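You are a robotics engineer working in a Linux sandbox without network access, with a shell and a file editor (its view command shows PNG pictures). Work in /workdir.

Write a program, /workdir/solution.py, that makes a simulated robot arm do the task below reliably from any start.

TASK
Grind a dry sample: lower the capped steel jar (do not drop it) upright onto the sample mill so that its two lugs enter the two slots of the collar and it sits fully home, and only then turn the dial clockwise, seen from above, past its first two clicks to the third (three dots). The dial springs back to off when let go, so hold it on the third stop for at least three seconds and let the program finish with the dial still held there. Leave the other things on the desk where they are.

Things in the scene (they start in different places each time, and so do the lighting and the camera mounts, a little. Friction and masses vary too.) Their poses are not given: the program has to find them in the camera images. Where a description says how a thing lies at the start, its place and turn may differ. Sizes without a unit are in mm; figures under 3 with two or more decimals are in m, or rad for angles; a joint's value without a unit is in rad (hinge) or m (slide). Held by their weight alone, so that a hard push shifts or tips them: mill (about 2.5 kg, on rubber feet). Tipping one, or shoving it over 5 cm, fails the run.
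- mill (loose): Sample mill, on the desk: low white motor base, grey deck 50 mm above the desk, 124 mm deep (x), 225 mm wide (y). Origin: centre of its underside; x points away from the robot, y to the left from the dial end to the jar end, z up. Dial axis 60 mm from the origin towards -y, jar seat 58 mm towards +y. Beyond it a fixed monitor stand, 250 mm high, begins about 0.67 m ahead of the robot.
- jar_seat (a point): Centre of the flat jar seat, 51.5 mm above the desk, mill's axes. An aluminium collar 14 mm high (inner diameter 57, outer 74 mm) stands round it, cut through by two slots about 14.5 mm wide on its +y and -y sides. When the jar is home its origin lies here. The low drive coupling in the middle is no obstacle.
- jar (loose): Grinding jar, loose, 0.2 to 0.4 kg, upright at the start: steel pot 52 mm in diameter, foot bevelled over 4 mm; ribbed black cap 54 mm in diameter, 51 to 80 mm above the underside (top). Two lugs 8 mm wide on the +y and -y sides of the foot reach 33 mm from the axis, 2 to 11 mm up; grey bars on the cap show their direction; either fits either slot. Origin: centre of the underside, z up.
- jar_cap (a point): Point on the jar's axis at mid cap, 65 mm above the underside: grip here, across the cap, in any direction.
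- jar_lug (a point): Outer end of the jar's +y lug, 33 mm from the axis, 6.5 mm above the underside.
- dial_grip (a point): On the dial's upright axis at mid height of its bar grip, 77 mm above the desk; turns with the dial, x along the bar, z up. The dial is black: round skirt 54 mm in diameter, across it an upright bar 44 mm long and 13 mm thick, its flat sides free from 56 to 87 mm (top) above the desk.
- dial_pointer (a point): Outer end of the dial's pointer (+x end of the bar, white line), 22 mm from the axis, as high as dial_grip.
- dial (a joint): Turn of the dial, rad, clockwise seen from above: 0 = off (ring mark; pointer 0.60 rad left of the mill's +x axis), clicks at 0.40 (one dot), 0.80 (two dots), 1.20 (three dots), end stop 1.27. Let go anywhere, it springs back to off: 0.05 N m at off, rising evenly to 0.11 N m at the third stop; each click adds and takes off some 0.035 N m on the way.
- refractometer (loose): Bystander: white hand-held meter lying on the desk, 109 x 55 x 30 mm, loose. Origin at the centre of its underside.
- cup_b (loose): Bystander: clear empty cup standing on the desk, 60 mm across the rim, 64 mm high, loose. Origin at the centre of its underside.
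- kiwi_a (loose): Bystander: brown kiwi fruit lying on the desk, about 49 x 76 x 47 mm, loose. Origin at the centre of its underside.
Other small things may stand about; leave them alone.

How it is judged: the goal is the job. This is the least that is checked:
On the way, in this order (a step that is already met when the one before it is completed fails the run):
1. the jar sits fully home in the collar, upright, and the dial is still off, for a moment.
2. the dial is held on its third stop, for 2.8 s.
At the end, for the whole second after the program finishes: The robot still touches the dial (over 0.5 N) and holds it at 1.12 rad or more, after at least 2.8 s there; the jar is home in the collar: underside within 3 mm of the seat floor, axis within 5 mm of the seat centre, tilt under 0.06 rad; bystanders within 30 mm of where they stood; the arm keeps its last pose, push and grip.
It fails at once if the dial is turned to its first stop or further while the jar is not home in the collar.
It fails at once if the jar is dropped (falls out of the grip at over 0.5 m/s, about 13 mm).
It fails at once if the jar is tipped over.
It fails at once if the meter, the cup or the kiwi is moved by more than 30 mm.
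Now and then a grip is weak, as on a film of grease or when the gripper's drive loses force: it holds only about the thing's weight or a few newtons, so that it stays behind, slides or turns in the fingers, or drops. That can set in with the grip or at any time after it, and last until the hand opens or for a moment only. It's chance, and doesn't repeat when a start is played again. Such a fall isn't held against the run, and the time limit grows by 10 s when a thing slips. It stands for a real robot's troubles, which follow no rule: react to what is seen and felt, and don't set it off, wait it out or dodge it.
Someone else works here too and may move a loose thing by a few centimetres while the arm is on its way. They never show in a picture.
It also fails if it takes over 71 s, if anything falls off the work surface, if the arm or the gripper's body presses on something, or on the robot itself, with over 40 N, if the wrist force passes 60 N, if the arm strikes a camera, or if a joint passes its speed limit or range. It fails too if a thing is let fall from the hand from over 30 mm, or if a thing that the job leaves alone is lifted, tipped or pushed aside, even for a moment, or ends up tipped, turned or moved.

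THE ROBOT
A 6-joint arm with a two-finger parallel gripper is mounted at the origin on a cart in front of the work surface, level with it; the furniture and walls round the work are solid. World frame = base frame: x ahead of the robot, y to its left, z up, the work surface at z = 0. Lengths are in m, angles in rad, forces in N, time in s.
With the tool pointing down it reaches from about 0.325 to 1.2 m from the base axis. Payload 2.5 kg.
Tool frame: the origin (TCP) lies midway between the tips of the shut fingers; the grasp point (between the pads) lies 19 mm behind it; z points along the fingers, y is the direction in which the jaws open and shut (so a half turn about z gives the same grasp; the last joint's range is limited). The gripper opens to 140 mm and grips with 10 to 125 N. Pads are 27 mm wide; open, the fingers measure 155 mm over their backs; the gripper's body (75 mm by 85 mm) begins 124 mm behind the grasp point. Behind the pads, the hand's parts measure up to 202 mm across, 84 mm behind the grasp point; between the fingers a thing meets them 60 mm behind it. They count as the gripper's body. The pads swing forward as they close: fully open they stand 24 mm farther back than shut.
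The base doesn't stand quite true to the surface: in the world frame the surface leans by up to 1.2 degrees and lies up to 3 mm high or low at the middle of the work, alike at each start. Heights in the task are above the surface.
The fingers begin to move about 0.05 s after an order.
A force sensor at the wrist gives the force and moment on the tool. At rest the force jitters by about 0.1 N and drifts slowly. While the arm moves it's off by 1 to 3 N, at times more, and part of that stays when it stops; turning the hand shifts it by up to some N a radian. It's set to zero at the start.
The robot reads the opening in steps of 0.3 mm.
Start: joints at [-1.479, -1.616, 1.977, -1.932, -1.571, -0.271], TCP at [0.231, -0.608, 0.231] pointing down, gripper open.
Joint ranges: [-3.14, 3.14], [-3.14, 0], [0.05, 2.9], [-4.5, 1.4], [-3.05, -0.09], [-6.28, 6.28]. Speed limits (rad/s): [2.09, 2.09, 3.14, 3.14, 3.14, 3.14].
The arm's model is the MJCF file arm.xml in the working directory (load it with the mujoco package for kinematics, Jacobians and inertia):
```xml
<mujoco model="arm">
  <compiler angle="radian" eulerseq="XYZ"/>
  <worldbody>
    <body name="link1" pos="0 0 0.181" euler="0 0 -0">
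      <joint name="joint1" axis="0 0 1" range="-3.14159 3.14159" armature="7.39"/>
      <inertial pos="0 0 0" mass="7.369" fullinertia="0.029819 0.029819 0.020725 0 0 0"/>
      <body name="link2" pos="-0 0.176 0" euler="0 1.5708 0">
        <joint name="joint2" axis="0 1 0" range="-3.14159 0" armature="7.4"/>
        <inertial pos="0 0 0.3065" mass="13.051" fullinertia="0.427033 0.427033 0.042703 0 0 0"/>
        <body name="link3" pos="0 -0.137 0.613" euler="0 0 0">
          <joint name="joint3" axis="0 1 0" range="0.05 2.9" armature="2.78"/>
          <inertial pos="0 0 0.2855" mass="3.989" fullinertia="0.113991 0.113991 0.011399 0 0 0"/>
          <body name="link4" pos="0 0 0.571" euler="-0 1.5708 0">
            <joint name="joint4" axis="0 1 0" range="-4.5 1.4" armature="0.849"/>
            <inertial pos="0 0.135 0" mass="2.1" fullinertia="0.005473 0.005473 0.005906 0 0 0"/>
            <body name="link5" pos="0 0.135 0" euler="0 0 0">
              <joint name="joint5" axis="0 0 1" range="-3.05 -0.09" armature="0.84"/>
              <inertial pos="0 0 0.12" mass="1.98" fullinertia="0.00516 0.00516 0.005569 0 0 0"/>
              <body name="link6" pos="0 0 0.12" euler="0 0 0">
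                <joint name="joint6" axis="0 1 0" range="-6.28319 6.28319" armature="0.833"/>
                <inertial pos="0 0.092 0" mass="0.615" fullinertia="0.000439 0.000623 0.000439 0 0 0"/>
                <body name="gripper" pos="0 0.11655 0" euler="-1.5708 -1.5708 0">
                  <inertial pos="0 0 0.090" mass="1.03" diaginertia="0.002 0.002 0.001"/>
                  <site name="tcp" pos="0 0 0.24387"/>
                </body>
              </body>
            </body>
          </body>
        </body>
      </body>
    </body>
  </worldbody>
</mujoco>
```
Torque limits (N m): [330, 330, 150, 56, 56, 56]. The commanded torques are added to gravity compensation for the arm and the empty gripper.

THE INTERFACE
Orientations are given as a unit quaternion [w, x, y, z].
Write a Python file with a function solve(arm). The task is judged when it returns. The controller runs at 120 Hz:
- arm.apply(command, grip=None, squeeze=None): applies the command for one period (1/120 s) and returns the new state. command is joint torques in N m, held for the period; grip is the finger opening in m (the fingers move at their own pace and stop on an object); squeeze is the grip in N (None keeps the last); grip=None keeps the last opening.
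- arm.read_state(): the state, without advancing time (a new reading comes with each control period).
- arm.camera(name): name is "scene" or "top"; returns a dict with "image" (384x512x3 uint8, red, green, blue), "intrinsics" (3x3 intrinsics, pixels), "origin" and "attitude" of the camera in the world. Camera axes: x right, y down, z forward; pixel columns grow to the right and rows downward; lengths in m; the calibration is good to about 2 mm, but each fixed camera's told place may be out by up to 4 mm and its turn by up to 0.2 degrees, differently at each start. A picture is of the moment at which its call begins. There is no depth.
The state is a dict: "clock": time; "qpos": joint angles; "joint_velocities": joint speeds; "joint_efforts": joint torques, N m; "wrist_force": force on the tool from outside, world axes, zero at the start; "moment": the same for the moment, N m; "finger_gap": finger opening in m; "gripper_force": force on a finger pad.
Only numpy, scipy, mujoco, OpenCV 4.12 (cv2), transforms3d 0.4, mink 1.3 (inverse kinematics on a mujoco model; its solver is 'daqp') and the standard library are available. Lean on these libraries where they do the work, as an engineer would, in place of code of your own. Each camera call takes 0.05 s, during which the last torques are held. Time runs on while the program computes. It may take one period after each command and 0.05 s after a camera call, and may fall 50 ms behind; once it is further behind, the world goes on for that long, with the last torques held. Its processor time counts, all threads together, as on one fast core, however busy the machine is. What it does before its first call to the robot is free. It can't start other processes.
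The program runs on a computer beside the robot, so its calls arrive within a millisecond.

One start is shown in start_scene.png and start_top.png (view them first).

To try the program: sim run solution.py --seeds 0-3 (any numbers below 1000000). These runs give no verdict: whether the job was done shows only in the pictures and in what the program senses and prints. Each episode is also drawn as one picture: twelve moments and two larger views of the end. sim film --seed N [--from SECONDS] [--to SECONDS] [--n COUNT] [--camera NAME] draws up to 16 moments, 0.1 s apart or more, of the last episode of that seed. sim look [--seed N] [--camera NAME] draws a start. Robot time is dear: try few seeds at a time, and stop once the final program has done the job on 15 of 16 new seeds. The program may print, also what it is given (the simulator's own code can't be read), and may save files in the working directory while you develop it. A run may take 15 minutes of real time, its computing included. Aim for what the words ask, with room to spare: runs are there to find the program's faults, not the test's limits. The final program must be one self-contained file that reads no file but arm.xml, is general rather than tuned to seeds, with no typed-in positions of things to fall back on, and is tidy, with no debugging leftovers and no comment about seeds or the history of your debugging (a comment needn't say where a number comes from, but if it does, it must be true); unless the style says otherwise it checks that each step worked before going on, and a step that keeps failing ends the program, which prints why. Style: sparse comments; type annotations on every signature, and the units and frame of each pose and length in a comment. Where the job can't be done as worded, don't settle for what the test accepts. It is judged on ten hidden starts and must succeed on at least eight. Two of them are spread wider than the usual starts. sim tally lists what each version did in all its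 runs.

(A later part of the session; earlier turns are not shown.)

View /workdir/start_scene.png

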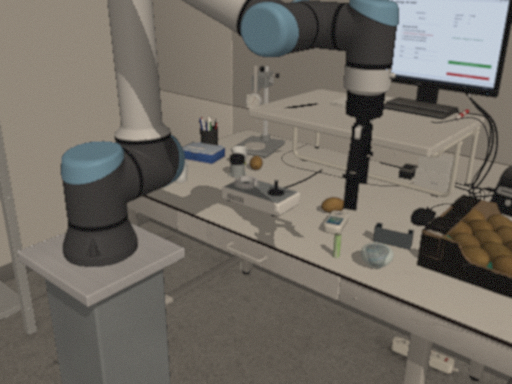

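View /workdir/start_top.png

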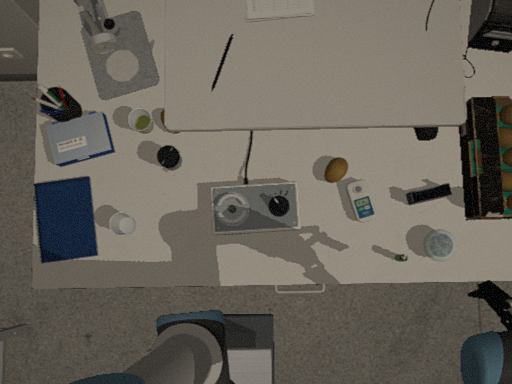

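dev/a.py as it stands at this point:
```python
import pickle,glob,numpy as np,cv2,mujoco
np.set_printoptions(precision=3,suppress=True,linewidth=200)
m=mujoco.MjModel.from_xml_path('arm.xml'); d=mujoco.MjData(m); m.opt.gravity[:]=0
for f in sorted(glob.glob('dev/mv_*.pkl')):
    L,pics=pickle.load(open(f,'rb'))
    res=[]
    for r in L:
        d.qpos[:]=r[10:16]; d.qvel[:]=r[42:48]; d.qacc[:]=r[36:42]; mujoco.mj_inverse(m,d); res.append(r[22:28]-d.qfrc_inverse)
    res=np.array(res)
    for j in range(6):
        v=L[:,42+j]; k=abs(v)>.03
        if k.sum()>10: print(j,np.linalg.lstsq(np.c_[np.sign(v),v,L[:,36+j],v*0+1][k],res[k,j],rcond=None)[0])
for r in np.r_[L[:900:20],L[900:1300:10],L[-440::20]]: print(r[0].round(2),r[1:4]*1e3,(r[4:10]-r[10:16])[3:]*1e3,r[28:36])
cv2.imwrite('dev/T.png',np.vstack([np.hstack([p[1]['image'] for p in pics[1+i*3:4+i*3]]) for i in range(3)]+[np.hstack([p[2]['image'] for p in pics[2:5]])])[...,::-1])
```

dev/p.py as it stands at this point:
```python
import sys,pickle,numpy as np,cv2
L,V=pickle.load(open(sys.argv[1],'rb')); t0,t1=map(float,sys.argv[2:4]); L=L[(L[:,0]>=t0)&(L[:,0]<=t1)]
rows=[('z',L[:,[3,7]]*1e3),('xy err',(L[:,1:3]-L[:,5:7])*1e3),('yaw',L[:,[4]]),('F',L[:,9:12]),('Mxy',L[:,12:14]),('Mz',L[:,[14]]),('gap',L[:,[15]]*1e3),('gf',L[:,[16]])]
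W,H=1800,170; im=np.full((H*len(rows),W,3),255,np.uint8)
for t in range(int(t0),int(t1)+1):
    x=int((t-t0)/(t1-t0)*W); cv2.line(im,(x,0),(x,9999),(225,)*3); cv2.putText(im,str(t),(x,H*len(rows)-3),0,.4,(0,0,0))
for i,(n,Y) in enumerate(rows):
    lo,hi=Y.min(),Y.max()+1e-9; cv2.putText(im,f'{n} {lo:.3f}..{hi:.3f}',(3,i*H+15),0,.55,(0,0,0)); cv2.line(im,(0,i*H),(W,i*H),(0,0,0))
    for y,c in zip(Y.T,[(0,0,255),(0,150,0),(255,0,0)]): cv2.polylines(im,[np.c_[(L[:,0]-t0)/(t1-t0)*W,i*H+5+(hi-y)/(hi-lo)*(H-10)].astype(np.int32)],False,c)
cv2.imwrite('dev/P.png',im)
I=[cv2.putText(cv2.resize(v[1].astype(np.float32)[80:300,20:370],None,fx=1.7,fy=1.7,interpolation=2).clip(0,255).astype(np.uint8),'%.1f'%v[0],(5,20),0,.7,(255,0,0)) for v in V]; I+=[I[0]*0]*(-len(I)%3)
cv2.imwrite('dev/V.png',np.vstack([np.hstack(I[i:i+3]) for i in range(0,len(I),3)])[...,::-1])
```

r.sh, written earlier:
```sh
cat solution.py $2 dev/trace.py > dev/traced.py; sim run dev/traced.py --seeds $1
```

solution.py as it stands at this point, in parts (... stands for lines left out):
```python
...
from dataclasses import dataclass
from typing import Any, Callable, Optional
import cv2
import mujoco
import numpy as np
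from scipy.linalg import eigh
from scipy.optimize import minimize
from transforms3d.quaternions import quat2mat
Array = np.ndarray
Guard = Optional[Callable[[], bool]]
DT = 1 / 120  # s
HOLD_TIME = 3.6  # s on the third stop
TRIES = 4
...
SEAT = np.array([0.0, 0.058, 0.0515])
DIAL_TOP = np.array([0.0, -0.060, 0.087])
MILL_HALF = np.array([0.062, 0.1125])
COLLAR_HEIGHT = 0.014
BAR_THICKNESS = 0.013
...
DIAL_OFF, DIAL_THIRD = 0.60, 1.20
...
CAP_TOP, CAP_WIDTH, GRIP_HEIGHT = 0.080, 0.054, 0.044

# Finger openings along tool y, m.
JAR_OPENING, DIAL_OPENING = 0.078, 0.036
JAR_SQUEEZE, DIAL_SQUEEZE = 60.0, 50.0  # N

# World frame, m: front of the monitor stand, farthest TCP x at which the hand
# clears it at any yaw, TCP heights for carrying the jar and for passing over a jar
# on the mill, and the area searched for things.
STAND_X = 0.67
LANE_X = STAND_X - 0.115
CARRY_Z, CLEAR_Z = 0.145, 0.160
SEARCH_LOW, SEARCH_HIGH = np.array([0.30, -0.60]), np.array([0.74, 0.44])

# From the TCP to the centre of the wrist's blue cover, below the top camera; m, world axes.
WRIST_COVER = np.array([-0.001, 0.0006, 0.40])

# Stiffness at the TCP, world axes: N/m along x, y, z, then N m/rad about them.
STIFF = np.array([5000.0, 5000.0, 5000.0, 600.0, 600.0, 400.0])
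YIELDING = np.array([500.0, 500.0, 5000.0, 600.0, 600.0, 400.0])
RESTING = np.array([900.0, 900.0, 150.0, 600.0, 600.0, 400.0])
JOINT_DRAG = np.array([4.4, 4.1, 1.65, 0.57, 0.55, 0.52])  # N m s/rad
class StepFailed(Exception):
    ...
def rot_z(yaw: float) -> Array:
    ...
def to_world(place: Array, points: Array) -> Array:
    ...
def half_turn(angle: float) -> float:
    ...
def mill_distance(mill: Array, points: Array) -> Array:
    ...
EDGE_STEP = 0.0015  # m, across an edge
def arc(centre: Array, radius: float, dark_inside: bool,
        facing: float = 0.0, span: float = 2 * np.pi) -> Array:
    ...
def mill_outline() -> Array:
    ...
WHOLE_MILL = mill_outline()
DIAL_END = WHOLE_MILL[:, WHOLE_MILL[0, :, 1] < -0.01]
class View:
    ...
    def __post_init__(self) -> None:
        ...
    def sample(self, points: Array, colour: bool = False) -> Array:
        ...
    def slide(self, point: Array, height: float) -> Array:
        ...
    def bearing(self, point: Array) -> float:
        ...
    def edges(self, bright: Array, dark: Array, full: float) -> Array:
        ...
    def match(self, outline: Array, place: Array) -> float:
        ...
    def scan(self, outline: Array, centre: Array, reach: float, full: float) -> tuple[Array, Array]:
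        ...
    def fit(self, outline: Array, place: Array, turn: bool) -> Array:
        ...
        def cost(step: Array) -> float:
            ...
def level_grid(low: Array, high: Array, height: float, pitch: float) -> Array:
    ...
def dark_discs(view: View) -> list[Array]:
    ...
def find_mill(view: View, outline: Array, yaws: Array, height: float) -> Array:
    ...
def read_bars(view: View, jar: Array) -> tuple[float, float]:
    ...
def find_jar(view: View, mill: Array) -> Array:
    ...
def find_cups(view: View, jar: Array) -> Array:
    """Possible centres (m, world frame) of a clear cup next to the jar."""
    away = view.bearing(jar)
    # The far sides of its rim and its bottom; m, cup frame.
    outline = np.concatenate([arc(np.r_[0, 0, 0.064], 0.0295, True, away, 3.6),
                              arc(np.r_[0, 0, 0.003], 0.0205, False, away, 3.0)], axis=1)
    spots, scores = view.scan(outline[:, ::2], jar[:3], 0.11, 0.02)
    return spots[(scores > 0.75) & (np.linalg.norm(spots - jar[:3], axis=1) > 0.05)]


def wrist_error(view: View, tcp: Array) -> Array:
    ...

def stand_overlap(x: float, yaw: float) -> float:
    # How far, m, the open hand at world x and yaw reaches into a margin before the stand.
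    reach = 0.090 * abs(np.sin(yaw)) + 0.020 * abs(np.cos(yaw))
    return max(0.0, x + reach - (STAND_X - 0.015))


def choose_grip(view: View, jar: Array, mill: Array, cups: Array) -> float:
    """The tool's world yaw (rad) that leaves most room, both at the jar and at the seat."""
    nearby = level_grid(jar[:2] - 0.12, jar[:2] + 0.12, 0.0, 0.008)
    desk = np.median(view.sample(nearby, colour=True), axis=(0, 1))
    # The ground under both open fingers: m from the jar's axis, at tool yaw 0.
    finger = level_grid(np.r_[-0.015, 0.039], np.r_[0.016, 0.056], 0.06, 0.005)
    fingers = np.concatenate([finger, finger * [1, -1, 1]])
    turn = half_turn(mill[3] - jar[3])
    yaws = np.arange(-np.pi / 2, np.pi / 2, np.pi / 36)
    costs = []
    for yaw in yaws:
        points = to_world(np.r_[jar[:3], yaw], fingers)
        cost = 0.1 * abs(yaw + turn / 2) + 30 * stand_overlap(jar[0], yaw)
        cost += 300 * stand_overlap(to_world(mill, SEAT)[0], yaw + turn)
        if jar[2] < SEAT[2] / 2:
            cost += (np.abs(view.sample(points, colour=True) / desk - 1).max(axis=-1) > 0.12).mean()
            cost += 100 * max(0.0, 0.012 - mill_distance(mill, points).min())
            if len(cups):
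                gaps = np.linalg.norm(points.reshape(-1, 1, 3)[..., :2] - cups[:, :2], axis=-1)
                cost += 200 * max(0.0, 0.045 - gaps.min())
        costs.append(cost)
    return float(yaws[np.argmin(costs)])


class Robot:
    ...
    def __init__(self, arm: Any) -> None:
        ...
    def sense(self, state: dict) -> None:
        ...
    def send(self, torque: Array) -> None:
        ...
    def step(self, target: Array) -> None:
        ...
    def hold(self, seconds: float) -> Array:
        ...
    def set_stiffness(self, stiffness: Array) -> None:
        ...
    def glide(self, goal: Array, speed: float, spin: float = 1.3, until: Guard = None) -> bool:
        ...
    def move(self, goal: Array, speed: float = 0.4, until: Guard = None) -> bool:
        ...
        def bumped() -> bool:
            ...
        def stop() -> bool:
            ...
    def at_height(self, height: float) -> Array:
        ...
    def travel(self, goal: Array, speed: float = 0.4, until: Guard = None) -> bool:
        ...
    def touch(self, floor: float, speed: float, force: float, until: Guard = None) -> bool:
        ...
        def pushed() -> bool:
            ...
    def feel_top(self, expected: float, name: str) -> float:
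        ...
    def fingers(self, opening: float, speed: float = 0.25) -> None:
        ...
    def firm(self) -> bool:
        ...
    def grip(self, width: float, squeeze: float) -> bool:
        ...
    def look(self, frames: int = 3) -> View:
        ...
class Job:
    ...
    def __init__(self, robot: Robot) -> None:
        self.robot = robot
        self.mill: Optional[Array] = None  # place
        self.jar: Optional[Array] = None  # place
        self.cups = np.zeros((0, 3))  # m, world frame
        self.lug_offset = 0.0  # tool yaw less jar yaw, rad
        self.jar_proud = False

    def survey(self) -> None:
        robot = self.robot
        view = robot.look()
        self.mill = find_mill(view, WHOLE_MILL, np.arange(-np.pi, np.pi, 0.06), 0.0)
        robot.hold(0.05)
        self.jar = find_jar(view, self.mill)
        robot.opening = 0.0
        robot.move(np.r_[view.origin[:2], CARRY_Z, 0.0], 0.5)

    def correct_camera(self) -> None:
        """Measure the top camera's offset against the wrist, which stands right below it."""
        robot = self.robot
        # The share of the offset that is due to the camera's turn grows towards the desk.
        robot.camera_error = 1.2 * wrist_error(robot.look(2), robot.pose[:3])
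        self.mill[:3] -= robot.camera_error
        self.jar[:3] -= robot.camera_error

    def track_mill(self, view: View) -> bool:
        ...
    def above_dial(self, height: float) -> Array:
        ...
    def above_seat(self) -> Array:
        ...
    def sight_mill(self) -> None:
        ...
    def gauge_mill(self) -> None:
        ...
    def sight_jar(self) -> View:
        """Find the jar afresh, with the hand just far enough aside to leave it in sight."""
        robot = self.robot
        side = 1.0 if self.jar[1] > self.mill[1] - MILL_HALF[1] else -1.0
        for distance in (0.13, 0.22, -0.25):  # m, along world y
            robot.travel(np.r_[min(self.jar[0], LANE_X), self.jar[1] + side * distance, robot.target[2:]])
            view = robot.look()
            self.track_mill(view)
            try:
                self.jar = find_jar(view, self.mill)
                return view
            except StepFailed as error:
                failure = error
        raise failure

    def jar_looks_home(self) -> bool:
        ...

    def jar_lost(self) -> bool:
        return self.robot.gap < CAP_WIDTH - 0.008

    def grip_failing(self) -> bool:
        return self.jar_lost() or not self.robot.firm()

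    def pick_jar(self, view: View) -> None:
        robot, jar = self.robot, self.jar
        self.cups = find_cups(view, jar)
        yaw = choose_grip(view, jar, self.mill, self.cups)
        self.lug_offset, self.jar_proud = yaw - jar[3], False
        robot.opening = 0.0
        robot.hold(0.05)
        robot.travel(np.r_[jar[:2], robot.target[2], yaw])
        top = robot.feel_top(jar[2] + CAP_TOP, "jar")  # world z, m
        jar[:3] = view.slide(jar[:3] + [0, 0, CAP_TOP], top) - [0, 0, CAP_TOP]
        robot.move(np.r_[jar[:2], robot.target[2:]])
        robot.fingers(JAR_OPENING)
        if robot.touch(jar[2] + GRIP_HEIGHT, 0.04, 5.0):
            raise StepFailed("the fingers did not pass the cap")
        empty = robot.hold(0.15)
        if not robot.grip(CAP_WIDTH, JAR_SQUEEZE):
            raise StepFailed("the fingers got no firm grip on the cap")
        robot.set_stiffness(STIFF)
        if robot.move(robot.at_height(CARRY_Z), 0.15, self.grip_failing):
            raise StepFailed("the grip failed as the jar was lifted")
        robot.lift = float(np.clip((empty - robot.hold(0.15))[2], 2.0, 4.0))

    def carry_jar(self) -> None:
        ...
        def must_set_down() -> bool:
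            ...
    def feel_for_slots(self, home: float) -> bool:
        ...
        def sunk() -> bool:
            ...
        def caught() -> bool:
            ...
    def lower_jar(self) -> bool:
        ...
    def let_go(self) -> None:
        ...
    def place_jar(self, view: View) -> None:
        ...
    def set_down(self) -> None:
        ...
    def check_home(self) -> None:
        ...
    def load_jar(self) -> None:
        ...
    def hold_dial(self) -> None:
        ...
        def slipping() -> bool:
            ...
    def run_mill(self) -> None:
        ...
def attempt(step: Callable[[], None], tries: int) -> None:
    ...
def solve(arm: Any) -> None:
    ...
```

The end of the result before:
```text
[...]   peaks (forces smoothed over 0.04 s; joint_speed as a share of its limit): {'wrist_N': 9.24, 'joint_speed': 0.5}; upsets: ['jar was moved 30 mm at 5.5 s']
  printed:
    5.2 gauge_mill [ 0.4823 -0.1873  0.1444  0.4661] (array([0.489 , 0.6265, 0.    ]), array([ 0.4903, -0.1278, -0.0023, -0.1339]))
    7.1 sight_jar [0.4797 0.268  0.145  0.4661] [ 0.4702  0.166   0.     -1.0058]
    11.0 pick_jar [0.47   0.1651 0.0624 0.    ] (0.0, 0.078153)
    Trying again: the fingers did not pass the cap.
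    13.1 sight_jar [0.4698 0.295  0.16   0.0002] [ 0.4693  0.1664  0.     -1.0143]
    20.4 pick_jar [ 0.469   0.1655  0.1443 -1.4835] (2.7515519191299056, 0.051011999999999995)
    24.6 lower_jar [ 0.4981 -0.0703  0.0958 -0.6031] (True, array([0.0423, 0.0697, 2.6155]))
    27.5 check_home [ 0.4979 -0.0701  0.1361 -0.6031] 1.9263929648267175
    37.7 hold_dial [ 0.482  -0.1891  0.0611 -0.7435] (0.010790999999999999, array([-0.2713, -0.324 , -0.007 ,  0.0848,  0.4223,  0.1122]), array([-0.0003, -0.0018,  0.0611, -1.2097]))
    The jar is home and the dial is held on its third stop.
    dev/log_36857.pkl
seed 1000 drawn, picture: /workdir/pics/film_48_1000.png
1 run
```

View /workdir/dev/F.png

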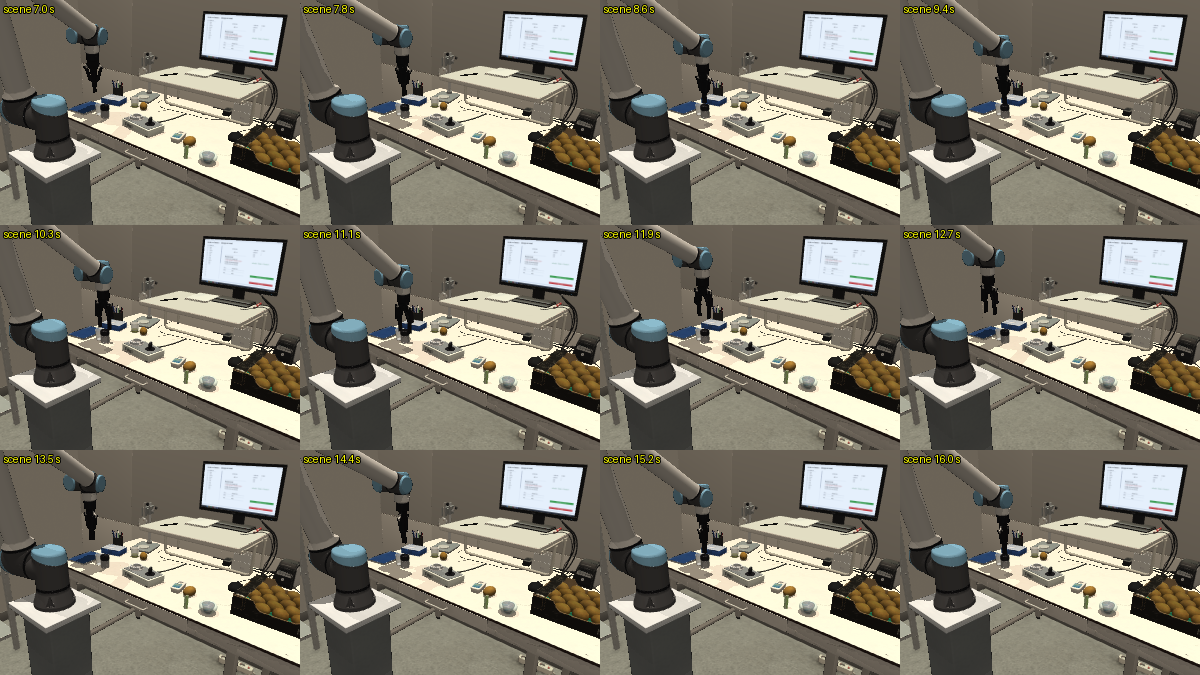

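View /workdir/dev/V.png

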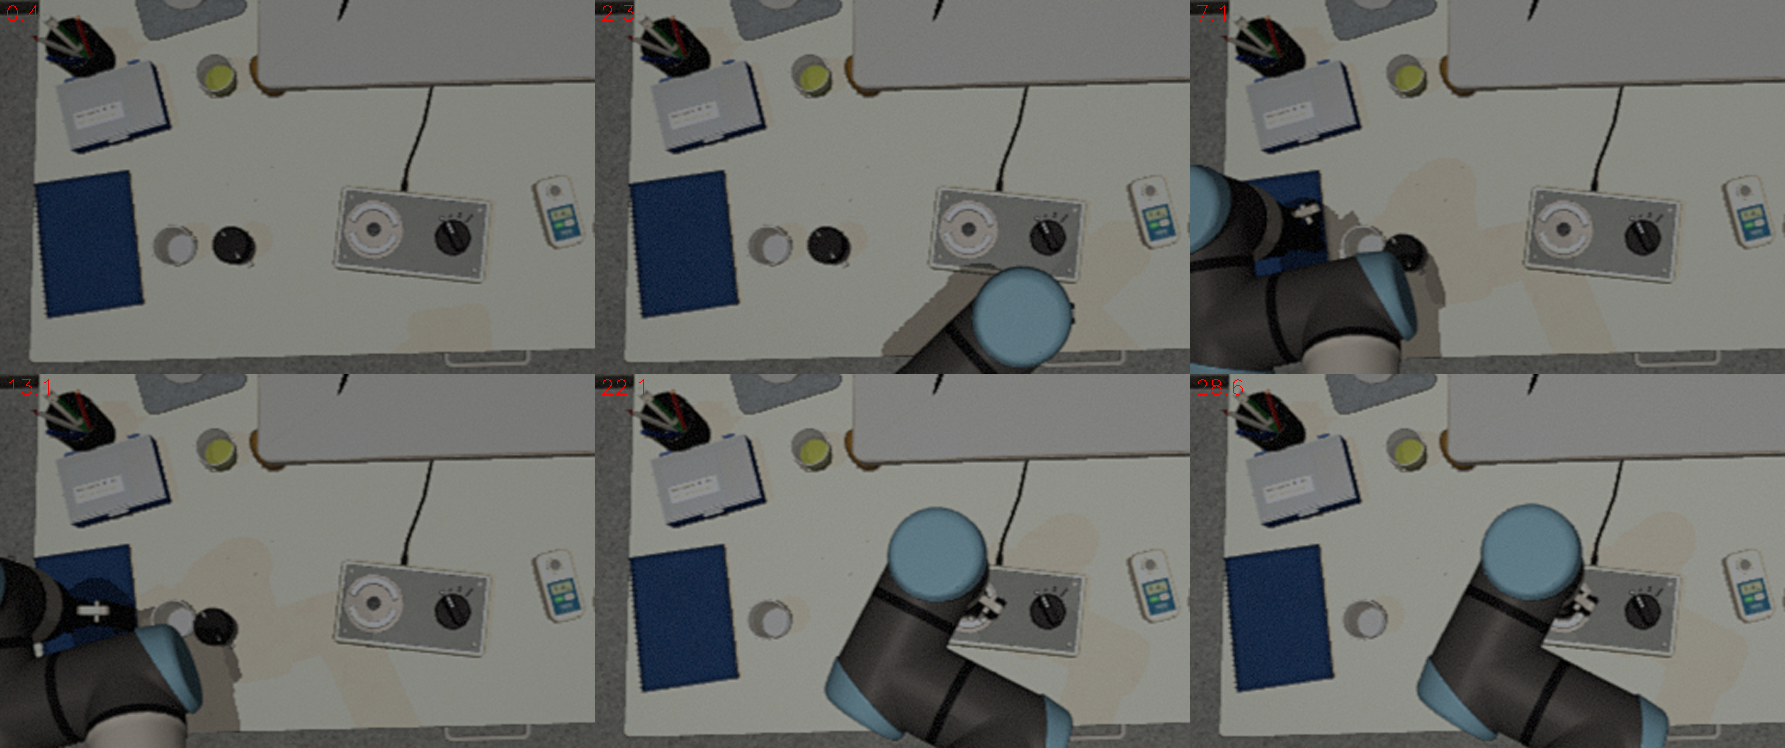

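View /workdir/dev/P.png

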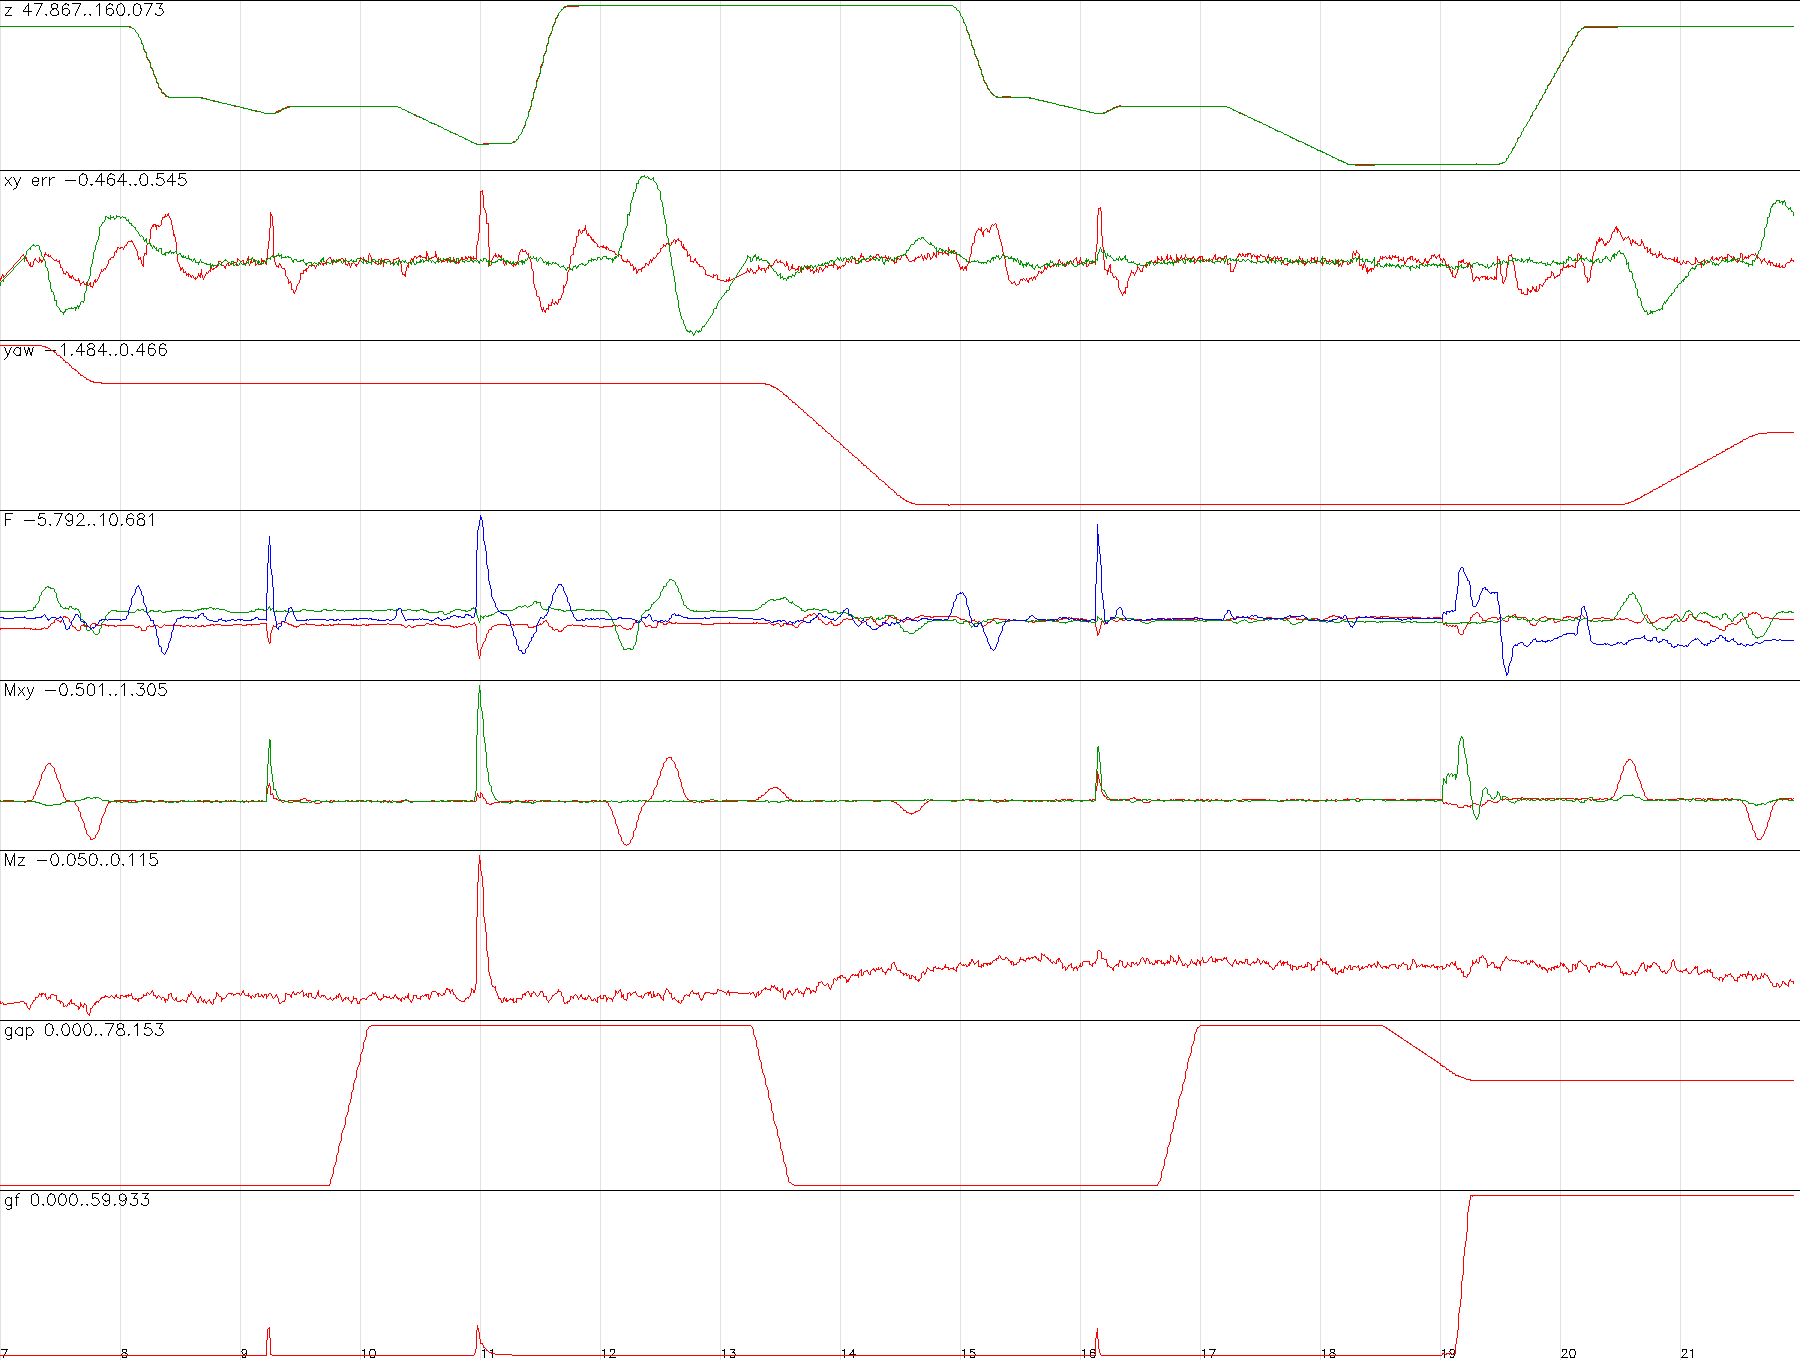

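```bash
cd /workdir; python - <<'E'
s=open('solution.py').read()
def rep(a,b):
    global s
    assert s.count(a)==1,a
    s=s.replace(a,b)
rep("def choose_grip(view: View,","def choose_grip(views: list[View],")
rep("    desk = np.median(view.sample(nearby, colour=True), axis=(0, 1))\n","    desks = [np.median(view.sample(nearby, colour=True), axis=(0, 1)) for view in views]\n")
rep("            cost += (np.abs(view.sample(points, colour=True) / desk - 1).max(axis=-1) > 0.12).mean()\n",
"""            unlike_desk = [np.abs(view.sample(points, colour=True) / desk - 1).max(axis=-1) > 0.12
                           for view, desk in zip(views, desks)]
            cost += np.all(unlike_desk, axis=0).mean()
""")
rep("        self.cups = np.zeros((0, 3))","        self.overview: Optional[View] = None  # taken with the arm clear of the desk\n        self.cups = np.zeros((0, 3))")
rep("        view = robot.look()\n        self.mill = find_mill","        view = self.overview = robot.look()\n        self.mill = find_mill")
rep("        self.jar[:3] -= robot.camera_error\n","        self.jar[:3] -= robot.camera_error\n        self.overview.origin -= robot.camera_error\n")
rep('''        self.cups = find_cups(view, jar)
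        yaw = choose_grip(view, jar, self.mill, self.cups)
''','''        robot.hold(0.05)
        self.cups = np.vstack([find_cups(self.overview, jar), find_cups(view, jar)])
        yaw = choose_grip([self.overview, view], jar, self.mill, self.cups)
''')
rep("        if robot.move(robot.at_height(CARRY_Z), 0.15, self.grip_failing):","        if robot.move(self.lifted_pose(), 0.15, self.grip_failing):")
rep('''    def pick_jar(self''','''    def lifted_pose(self) -> Array:
        """The pose to lift the jar to: a little away from a cup that a lug might catch."""
        pose = self.robot.at_height(CARRY_Z)
        offsets = pose[:2] - self.cups[:, :2]  # m, world xy
        distances = np.linalg.norm(offsets, axis=1)
        if (distances < 0.075).any():
            pose[:2] += 0.015 * offsets[distances.argmin()] / distances.min()
        return pose

    def pick_jar(self''')
rep("            robot.travel(np.r_[min(self.jar[0], LANE_X), self.jar[1] + side * distance, robot.target[2:]])\n",
"""            x = np.clip(self.jar[0] - 0.05, NEAREST_X, LANE_X)  # m, world frame
            robot.travel(np.r_[x, self.jar[1] + side * distance, robot.target[2:]])
""")
rep('''# clears it at any yaw, TCP heights for carrying the jar and for passing over a jar
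# on the mill, and the area searched for things.''','''# clears it at any yaw, least TCP x for a look, TCP heights for carrying the jar and
# for passing over a jar on the mill, and the area searched for things.''')
rep("CARRY_Z, CLEAR_Z =","NEAREST_X = 0.35\nCARRY_Z, CLEAR_Z =")
open('solution.py','w').write(s)
E
cat > dev/t3.py <<'E'
import sys,pickle,glob; sys.path.insert(0,'.')
from solution import *
np.set_printoptions(precision=3,suppress=True,linewidth=200)
rng=np.random.default_rng(0)
for f in sorted(glob.glob('dev/log_*')):
    t,im,P,o=pickle.load(open(f,'rb'))[1][0]; v=View(im.astype(np.float32),P,o); best=(0,)
    for x in (.42,.56):
        c=np.r_[x,.2,0]; away=v.bearing(c)
        ol=np.concatenate([arc(np.r_[0, 0, 0.064], 0.0295, True, away, 3.6),arc(np.r_[0, 0, 0.003], 0.0205, False, away, 3.0)], axis=1)
        sp,sc=v.scan(ol[:,::2],c,.085,.02)
        if sc.max()>best[0]: best=(sc.max(),sp[sc.argmax()],sc[np.linalg.norm(sp-sp[sc.argmax()],axis=1)>.015].max())
    n=[int((np.linalg.norm(find_cups(v,np.r_[best[1]+.07*np.r_[np.cos(a),-np.sin(a),0],0])-best[1],axis=1)<.01).sum()) for a in rng.uniform(0,3.14,6)]
    print(f,best,n)
E
python dev/t3.py
```

```text
dev/log_36857.pkl (np.float32(0.9751369), array([0.481, 0.229, 0.   ]), np.float32(0.88583076)) [7, 5, 5, 5, 6, 4]
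dev/log_36969.pkl (np.float32(0.88379097), array([0.381, 0.183, 0.   ]), np.float32(0.61011845)) [1, 1, 2, 2, 2, 3]
dev/log_37206.pkl (np.float32(1.0), array([0.615, 0.197, 0.   ]), np.float32(0.859499)) [7, 6, 6, 7, 4, 5]
dev/log_37459.pkl (np.float32(1.0), array([0.597, 0.217, 0.   ]), np.float32(0.53782576)) [6, 6, 6, 7, 4, 5]
dev/log_37468.pkl (np.float32(0.8544745), array([0.423, 0.163, 0.   ]), np.float32(0.6179448)) [3, 4, 3, 4, 2, 3]
dev/log_37556.pkl (np.float32(0.7943431), array([0.551, 0.179, 0.   ]), np.float32(0.7383927)) [1, 4, 3, 2, 4, 1]
dev/log_37576.pkl (np.float32(0.9599223), array([0.563, 0.233, 0.   ]), np.float32(0.8095238)) [7, 6, 7, 7, 7, 8]
dev/log_37753.pkl (np.float32(1.0), array([0.579, 0.225, 0.   ]), np.float32(0.5992875)) [8, 8, 9, 7, 8, 8]
dev/log_37792.pkl (np.float32(0.84428436), array([0.597, 0.199, 0.   ]), np.float32(0.8278577)) [6, 4, 5, 5, 2, 4]
dev/log_38142.pkl (np.float32(1.0), array([0.439, 0.201, 0.   ]), np.float32(0.65168124)) [8, 9, 8, 9, 9, 8]
dev/log_38441.pkl (np.float32(0.9512818), array([0.611, 0.185, 0.   ]), np.float32(0.85900337)) [9, 9, 7, 9, 8, 6]
dev/log_38470.pkl (np.float32(1.0), array([0.485, 0.229, 0.   ]), np.float32(0.6839874)) [9, 6, 8, 8, 8, 8]
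dev/log_38824.pkl (np.float32(0.85261357), array([0.549, 0.155, 0.   ]), np.float32(0.55142087)) [0, 1, 0, 0, 5, 3]
dev/log_39732.pkl (np.float32(0.9370583), array([0.559, 0.157, 0.   ]), np.float32(0.54095584)) [6, 5, 5, 4, 6, 5]
dev/log_39775.pkl (np.float32(0.94010526), array([0.453, 0.219, 0.   ]), np.float32(0.60524416)) [9, 5, 4, 5, 7, 3]
dev/log_39937.pkl (np.float32(0.87072575), array([0.497, 0.237, 0.   ]), np.float32(0.57361466)) [0, 5, 3, 3, 1, 2]
dev/log_39997.pkl (np.float32(0.7567294), array([0.525, 0.251, 0.   ]), np.float32(0.6758908)) [1, 0, 0, 0, 0, 1]
dev/log_40015.pkl (np.float32(0.83304614), array([0.449, 0.197, 0.   ]), np.float32(0.76572466)) [3, 5, 3, 2, 3, 5]
dev/log_40173.pkl (np.float32(0.90143216), array([0.439, 0.225, 0.   ]), np.float32(0.5533456)) [5, 3, 4, 5, 4, 4]
dev/log_40177.pkl (np.float32(0.9856288), array([0.439, 0.227, 0.   ]), np.float32(0.5922551)) [6, 7, 6, 7, 6, 6]
```

```bash
cd /workdir; cat > dev/t4.py <<'E'
import sys,pickle,glob; sys.path.insert(0,'.')
from solution import *
np.set_printoptions(precision=2,suppress=True,linewidth=200)
D=[]
def OL(r1,r2,a,z=.003): return np.concatenate([arc(np.r_[0, 0, 0.064], r1, True, a, 3.6),arc(np.r_[0, 0, z], r2, False, a, 3.0)], axis=1)[:,::2]
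for f in sorted(glob.glob('dev/log_*')):
    t,im,P,o=pickle.load(open(f,'rb'))[1][0]; v=View(im.astype(np.float32),P,o); J=find_jar(v,find_mill(v,WHOLE_MILL,np.arange(-.6,.6,.06),0))
    R=[v.scan(OL(.0295,.0205,v.bearing(c)),c,.085,.02) for c in (np.r_[.42,.2,0],np.r_[.57,.2,0])]; sp=np.vstack([r[0] for r in R]); sc=np.r_[R[0][1],R[1][1]]
    sc[np.linalg.norm(sp-J[:3],axis=1)<.05]=0; c=sp[sc.argmax()]; D.append((v,c)); print(f,c,sc.max(),sc[np.linalg.norm(sp-c,axis=1)>.015].max())
for r1 in (.0285,.0295,.0305):
  for r2 in (.0185,.0195,.0205,.0215):
    s=np.array([v.scan(OL(r1,r2,v.bearing(c)),c+[d,e,0],.008,.02)[1].max() for v,c in D for d in (0,.001) for e in (0,.001)]); print(r1,r2,s.min().round(2),s.mean().round(2))
E
python dev/t4.py
```

```text
dev/log_36857.pkl [0.48 0.23 0.  ] 0.9751369 0.6809251
dev/log_36969.pkl [0.59 0.15 0.  ] 0.8852085 0.61011845
dev/log_37206.pkl [0.61 0.2  0.  ] 1.0 0.5941669
dev/log_37459.pkl [0.6  0.22 0.  ] 1.0 0.5081259
dev/log_37468.pkl [0.42 0.16 0.  ] 0.8544745 0.6179448
dev/log_37556.pkl [0.65 0.18 0.  ] 0.74626213 0.64463836
dev/log_37576.pkl [0.56 0.23 0.  ] 0.9616147 0.5988693
dev/log_37753.pkl [0.58 0.23 0.  ] 1.0 0.7468894
dev/log_37792.pkl [0.6 0.2 0. ] 0.8666156 0.4942346
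dev/log_38142.pkl [0.44 0.2  0.  ] 1.0 0.65168124
dev/log_38441.pkl [0.61 0.19 0.  ] 0.96360385 0.6397394
dev/log_38470.pkl [0.49 0.23 0.  ] 1.0 0.6839874
dev/log_38824.pkl [0.43 0.19 0.  ] 0.80561036 0.5765832
dev/log_39732.pkl [0.56 0.16 0.  ] 0.9628289 0.50102556
dev/log_39775.pkl [0.45 0.22 0.  ] 0.94010526 0.60524416
dev/log_39937.pkl [0.4  0.23 0.  ] 0.79708874 0.6399051
dev/log_39997.pkl [0.52 0.25 0.  ] 0.7625677 0.75244105
dev/log_40015.pkl [0.45 0.2  0.  ] 0.83304614 0.76572466
dev/log_40173.pkl [0.44 0.23 0.  ] 0.90143216 0.5964956
dev/log_40177.pkl [0.44 0.23 0.  ] 0.9856288 0.5922551
0.0285 0.0185 0.66 0.91
0.0285 0.0195 0.74 0.97
0.0285 0.0205 0.81 0.99
0.0285 0.0215 0.9 0.99
0.0295 0.0185 0.54 0.8
0.0295 0.0195 0.61 0.88
0.0295 0.0205 0.7 0.93
0.0295 0.0215 0.77 0.95
0.0305 0.0185 0.55 0.71
0.0305 0.0195 0.6 0.78
0.0305 0.0205 0.65 0.84
0.0305 0.0215 0.64 0.88
```

```bash
cd /workdir; sed -i 's/0.0295, True, away/0.0285, True, away/; s/0.0205, False, away/0.0215, False, away/; s/scores > 0.75/scores > 0.72/' solution.py; sh dev/r.sh 1000 | tee dev/o; python dev/p.py $(grep -o 'dev/log.*pkl' dev/o) 7 22
```

View /workdir/dev/V.png

```text
seed 1000: ran (33.04 s, 0.17 s of it while the program computed)
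  peaks (forces smoothed over 0.04 s; joint_speed as a share of its limit): {'wrist_N': 6.79, 'joint_speed': 0.51}; upsets: ['jar was moved 30 mm at 5.4 s']
  printed:
    5.1 gauge_mill [ 0.4822 -0.1873  0.1444  0.4661] (array([ 0.5789,  0.6526, -0.    ]), array([ 0.4902, -0.1278, -0.0023, -0.1339]))
    7.0 sight_jar [0.4295 0.2679 0.145  0.4662] [ 0.4693  0.166   0.     -1.0078]
    14.6 pick_jar [ 0.4664  0.1503  0.1443 -1.3963] (2.3484136944574465, 0.051338999999999996)
    18.7 lower_jar [ 0.4981 -0.0704  0.0958 -0.5223] (True, array([ 0.1507, -0.0163,  2.6075]))
    21.6 check_home [ 0.4978 -0.0702  0.1361 -0.5224] 1.9370697422078087
    31.7 hold_dial [ 0.482  -0.189   0.061  -0.7436] (0.010790999999999999, array([-0.4022, -0.2581, -0.1087,  0.1258,  0.4109,  0.1152]), array([-0.0003, -0.0017,  0.061 , -1.2097]))
    The jar is home and the dial is held on its third stop.
    dev/log_36799.pkl
seed 1000 drawn, picture: /workdir/pics/film_49_1000.png
1 run
```

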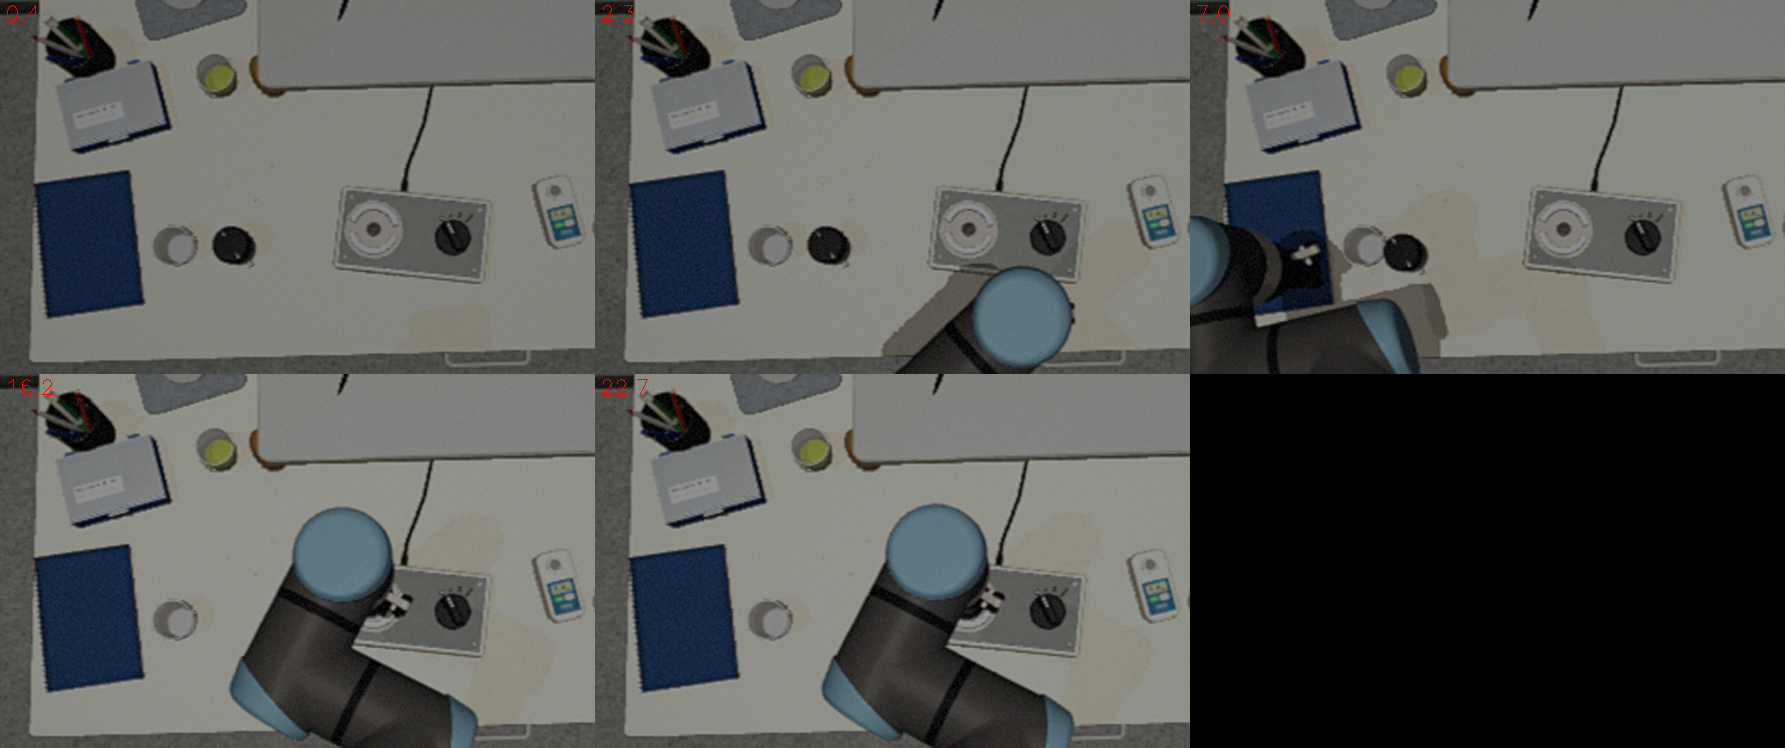

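```bash
cd /workdir; sim run solution.py --seeds 2000-2007 | grep -v drawn
```

```text
seed 2000: ran (31.43 s, 0.23 s of it while the program computed)
  peaks (forces smoothed over 0.04 s; joint_speed as a share of its limit): {'wrist_N': 11.17, 'joint_speed': 0.48}; upsets: ['jar was moved 18 mm at 5.6 s']
  printed:
    The jar is home and the dial is held on its third stop.
seed 2001: ran (33.08 s, 0.08 s of it while the program computed)
  peaks (forces smoothed over 0.04 s; joint_speed as a share of its limit): {'wrist_N': 11.84, 'joint_speed': 0.49}
  printed:
    The jar is home and the dial is held on its third stop.
seed 2002: ran (33.53 s, 0.19 s of it while the program computed)
  peaks (forces smoothed over 0.04 s; joint_speed as a share of its limit): {'wrist_N': 6.83, 'joint_speed': 0.49}
  printed:
    The jar is home and the dial is held on its third stop.
seed 2003: ran (32.49 s, 0.19 s of it while the program computed)
  peaks (forces smoothed over 0.04 s; joint_speed as a share of its limit): {'wrist_N': 7.37, 'joint_speed': 0.47}
  printed:
    The jar is home and the dial is held on its third stop.
seed 2004: ran (32.05 s, 0.17 s of it while the program computed)
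  peaks (forces smoothed over 0.04 s; joint_speed as a share of its limit): {'wrist_N': 7.2, 'joint_speed': 0.45}; upsets: ['jar was moved 35 mm at 5.5 s']
  printed:
    The jar is home and the dial is held on its third stop.
seed 2005: ran (32.59 s, 0.19 s of it while the program computed)
  peaks (forces smoothed over 0.04 s; joint_speed as a share of its limit): {'wrist_N': 7.24, 'joint_speed': 0.49}; upsets: ['jar was moved 27 mm at 6.2 s']
  printed:
    The jar is home and the dial is held on its third stop.
seed 2006: ran (31.32 s, 0.15 s of it while the program computed)
  peaks (forces smoothed over 0.04 s; joint_speed as a share of its limit): {'wrist_N': 8.29, 'joint_speed': 0.54}; upsets: ['jar was moved 24 mm at 3.3 s']
  printed:
    The jar is home and the dial is held on its third stop.
seed 2007: ran (32.6 s, 0.19 s of it while the program computed)
  peaks (forces smoothed over 0.04 s; joint_speed as a share of its limit): {'wrist_N': 8.89, 'joint_speed': 0.5}; upsets: ['jar was moved 34 mm at 6.0 s']
  printed:
    The jar is home and the dial is held on its third stop.
8 run
```

```bash
cd /workdir; sim run solution.py --seeds 2008-2015 | grep -v drawn; python - <<'E'
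import cv2,glob,numpy as np
I=[cv2.imread(glob.glob(f'pics/film_*_{s}.png')[0]) for s in range(2000,2016)]
T=[np.hstack([cv2.resize(i[770:1010,100:480],(300,190)),cv2.resize(i[840:960,830:970],(220,190))]) for i in I]
cv2.imwrite('dev/T.png',np.vstack([np.hstack(T[k:k+4]) for k in range(0,16,4)]))
E
sim tally | tail -30
```

View /workdir/dev/T.png

```text
seed 2008: ran (32.86 s, 0.19 s of it while the program computed)
  peaks (forces smoothed over 0.04 s; joint_speed as a share of its limit): {'wrist_N': 6.47, 'joint_speed': 0.49}
  printed:
    The jar is home and the dial is held on its third stop.
seed 2009: ran (32.47 s, 0.19 s of it while the program computed)
  peaks (forces smoothed over 0.04 s; joint_speed as a share of its limit): {'wrist_N': 7.09, 'joint_speed': 0.54}; upsets: ['jar was moved 31 mm at 5.6 s']
  printed:
    The jar is home and the dial is held on its third stop.
seed 2010: ran (33.52 s, 0.17 s of it while the program computed)
  peaks (forces smoothed over 0.04 s; joint_speed as a share of its limit): {'wrist_N': 7.29, 'joint_speed': 0.45}
  printed:
    The jar is home and the dial is held on its third stop.
seed 2011: ran (32.22 s, 0.13 s of it while the program computed)
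  peaks (forces smoothed over 0.04 s; joint_speed as a share of its limit): {'wrist_N': 7.19, 'joint_speed': 0.49}; upsets: ['jar was moved 30 mm at 5.8 s']
  printed:
    The jar is home and the dial is held on its third stop.
seed 2012: ran (31.81 s, 0.07 s of it while the program computed)
  peaks (forces smoothed over 0.04 s; joint_speed as a share of its limit): {'wrist_N': 6.45, 'joint_speed': 0.53}
  printed:
    The jar is home and the dial is held on its third stop.
seed 2013: ran (34.38 s, 0.12 s of it while the program computed)
  peaks (forces smoothed over 0.04 s; joint_speed as a share of its limit): {'wrist_N': 8.25, 'joint_speed': 0.49}; upsets: ['jar was moved 24 mm at 6.8 s']
  printed:
    The jar is home and the dial is held on its third stop.
seed 2014: ran (32.0 s, 0.19 s of it while the program computed)
  peaks (forces smoothed over 0.04 s; joint_speed as a share of its limit): {'wrist_N': 6.46, 'joint_speed': 0.52}; upsets: ['jar was moved 28 mm at 5.8 s']
  printed:
    The jar is home and the dial is held on its third stop.
seed 2015: ran (34.56 s, 0.22 s of it while the program computed)
  peaks (forces smoothed over 0.04 s; joint_speed as a share of its limit): {'wrist_N': 10.8, 'joint_speed': 0.52}; upsets: ['jar was moved 31 mm at 5.8 s']
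  printed:
    The jar is home and the dial is held on its third stop.
8 run
versions 1-4: 24 runs
version 5, dev/traced.py: 8 runs, on seeds 3-5,7-11; peak wrist force 14 N, highest fall 0 mm, largest shift of a thing to be left alone 0 mm
version 6, dev/traced.py: 1 runs, on seeds 12; peak wrist force 13 N, highest fall 0 mm, largest shift of a thing to be left alone 0 mm
version 7, dev/traced.py: 1 runs, on seeds 13; peak wrist force 11 N, highest fall 0 mm, largest shift of a thing to be left alone 0 mm
version 8, dev/traced.py: 1 runs, on seeds 14; peak wrist force 8 N, highest fall 0 mm, largest shift of a thing to be left alone 0 mm
version 9, dev/traced.py: 1 runs, on seeds 15; peak wrist force 10 N, highest fall 0 mm, largest shift of a thing to be left alone 0 mm
version 10, dev/traced.py: 1 runs, on seeds 16; peak wrist force 9 N, highest fall 0 mm, largest shift of a thing to be left alone 0 mm
version 11, dev/traced.py: 1 runs, on seeds 17; peak wrist force 12 N, highest fall 0 mm, largest shift of a thing to be left alone 0 mm
version 12, dev/traced.py: 1 runs, on seeds 18; peak wrist force 12 N, highest fall 0 mm, largest shift of a thing to be left alone 0 mm
version 13, solution.py: 8 runs, on seeds 1000-1007; peak wrist force 10 N, highest fall 0 mm, largest shift of a thing to be left alone 0 mm
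version 14, dev/traced.py: 1 runs, on seeds 1000; peak wrist force 9 N, highest fall 0 mm, largest shift of a thing to be left alone 0 mm
version 15, dev/traced.py: 1 runs, on seeds 1000; peak wrist force 7 N, highest fall 0 mm, largest shift of a thing to be left alone 0 mm
version 16, solution.py as it stands: 16 runs, on seeds 2000-2015; peak wrist force 12 N, highest fall 0 mm, largest shift of a thing to be left alone 0 mm
```

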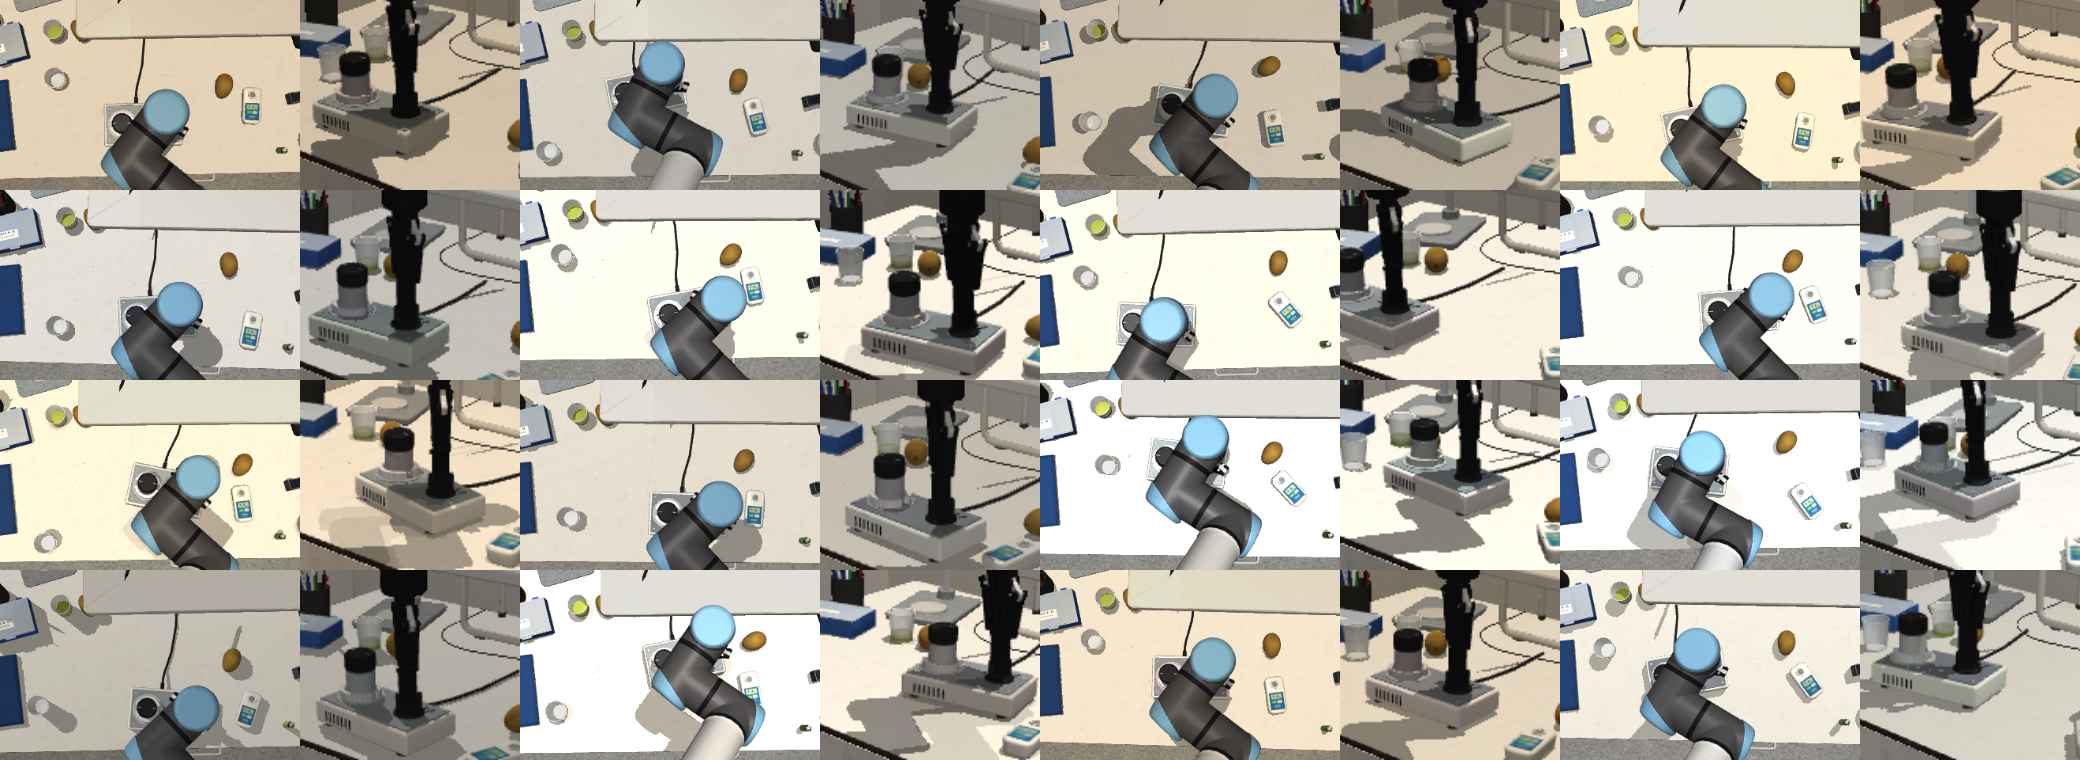

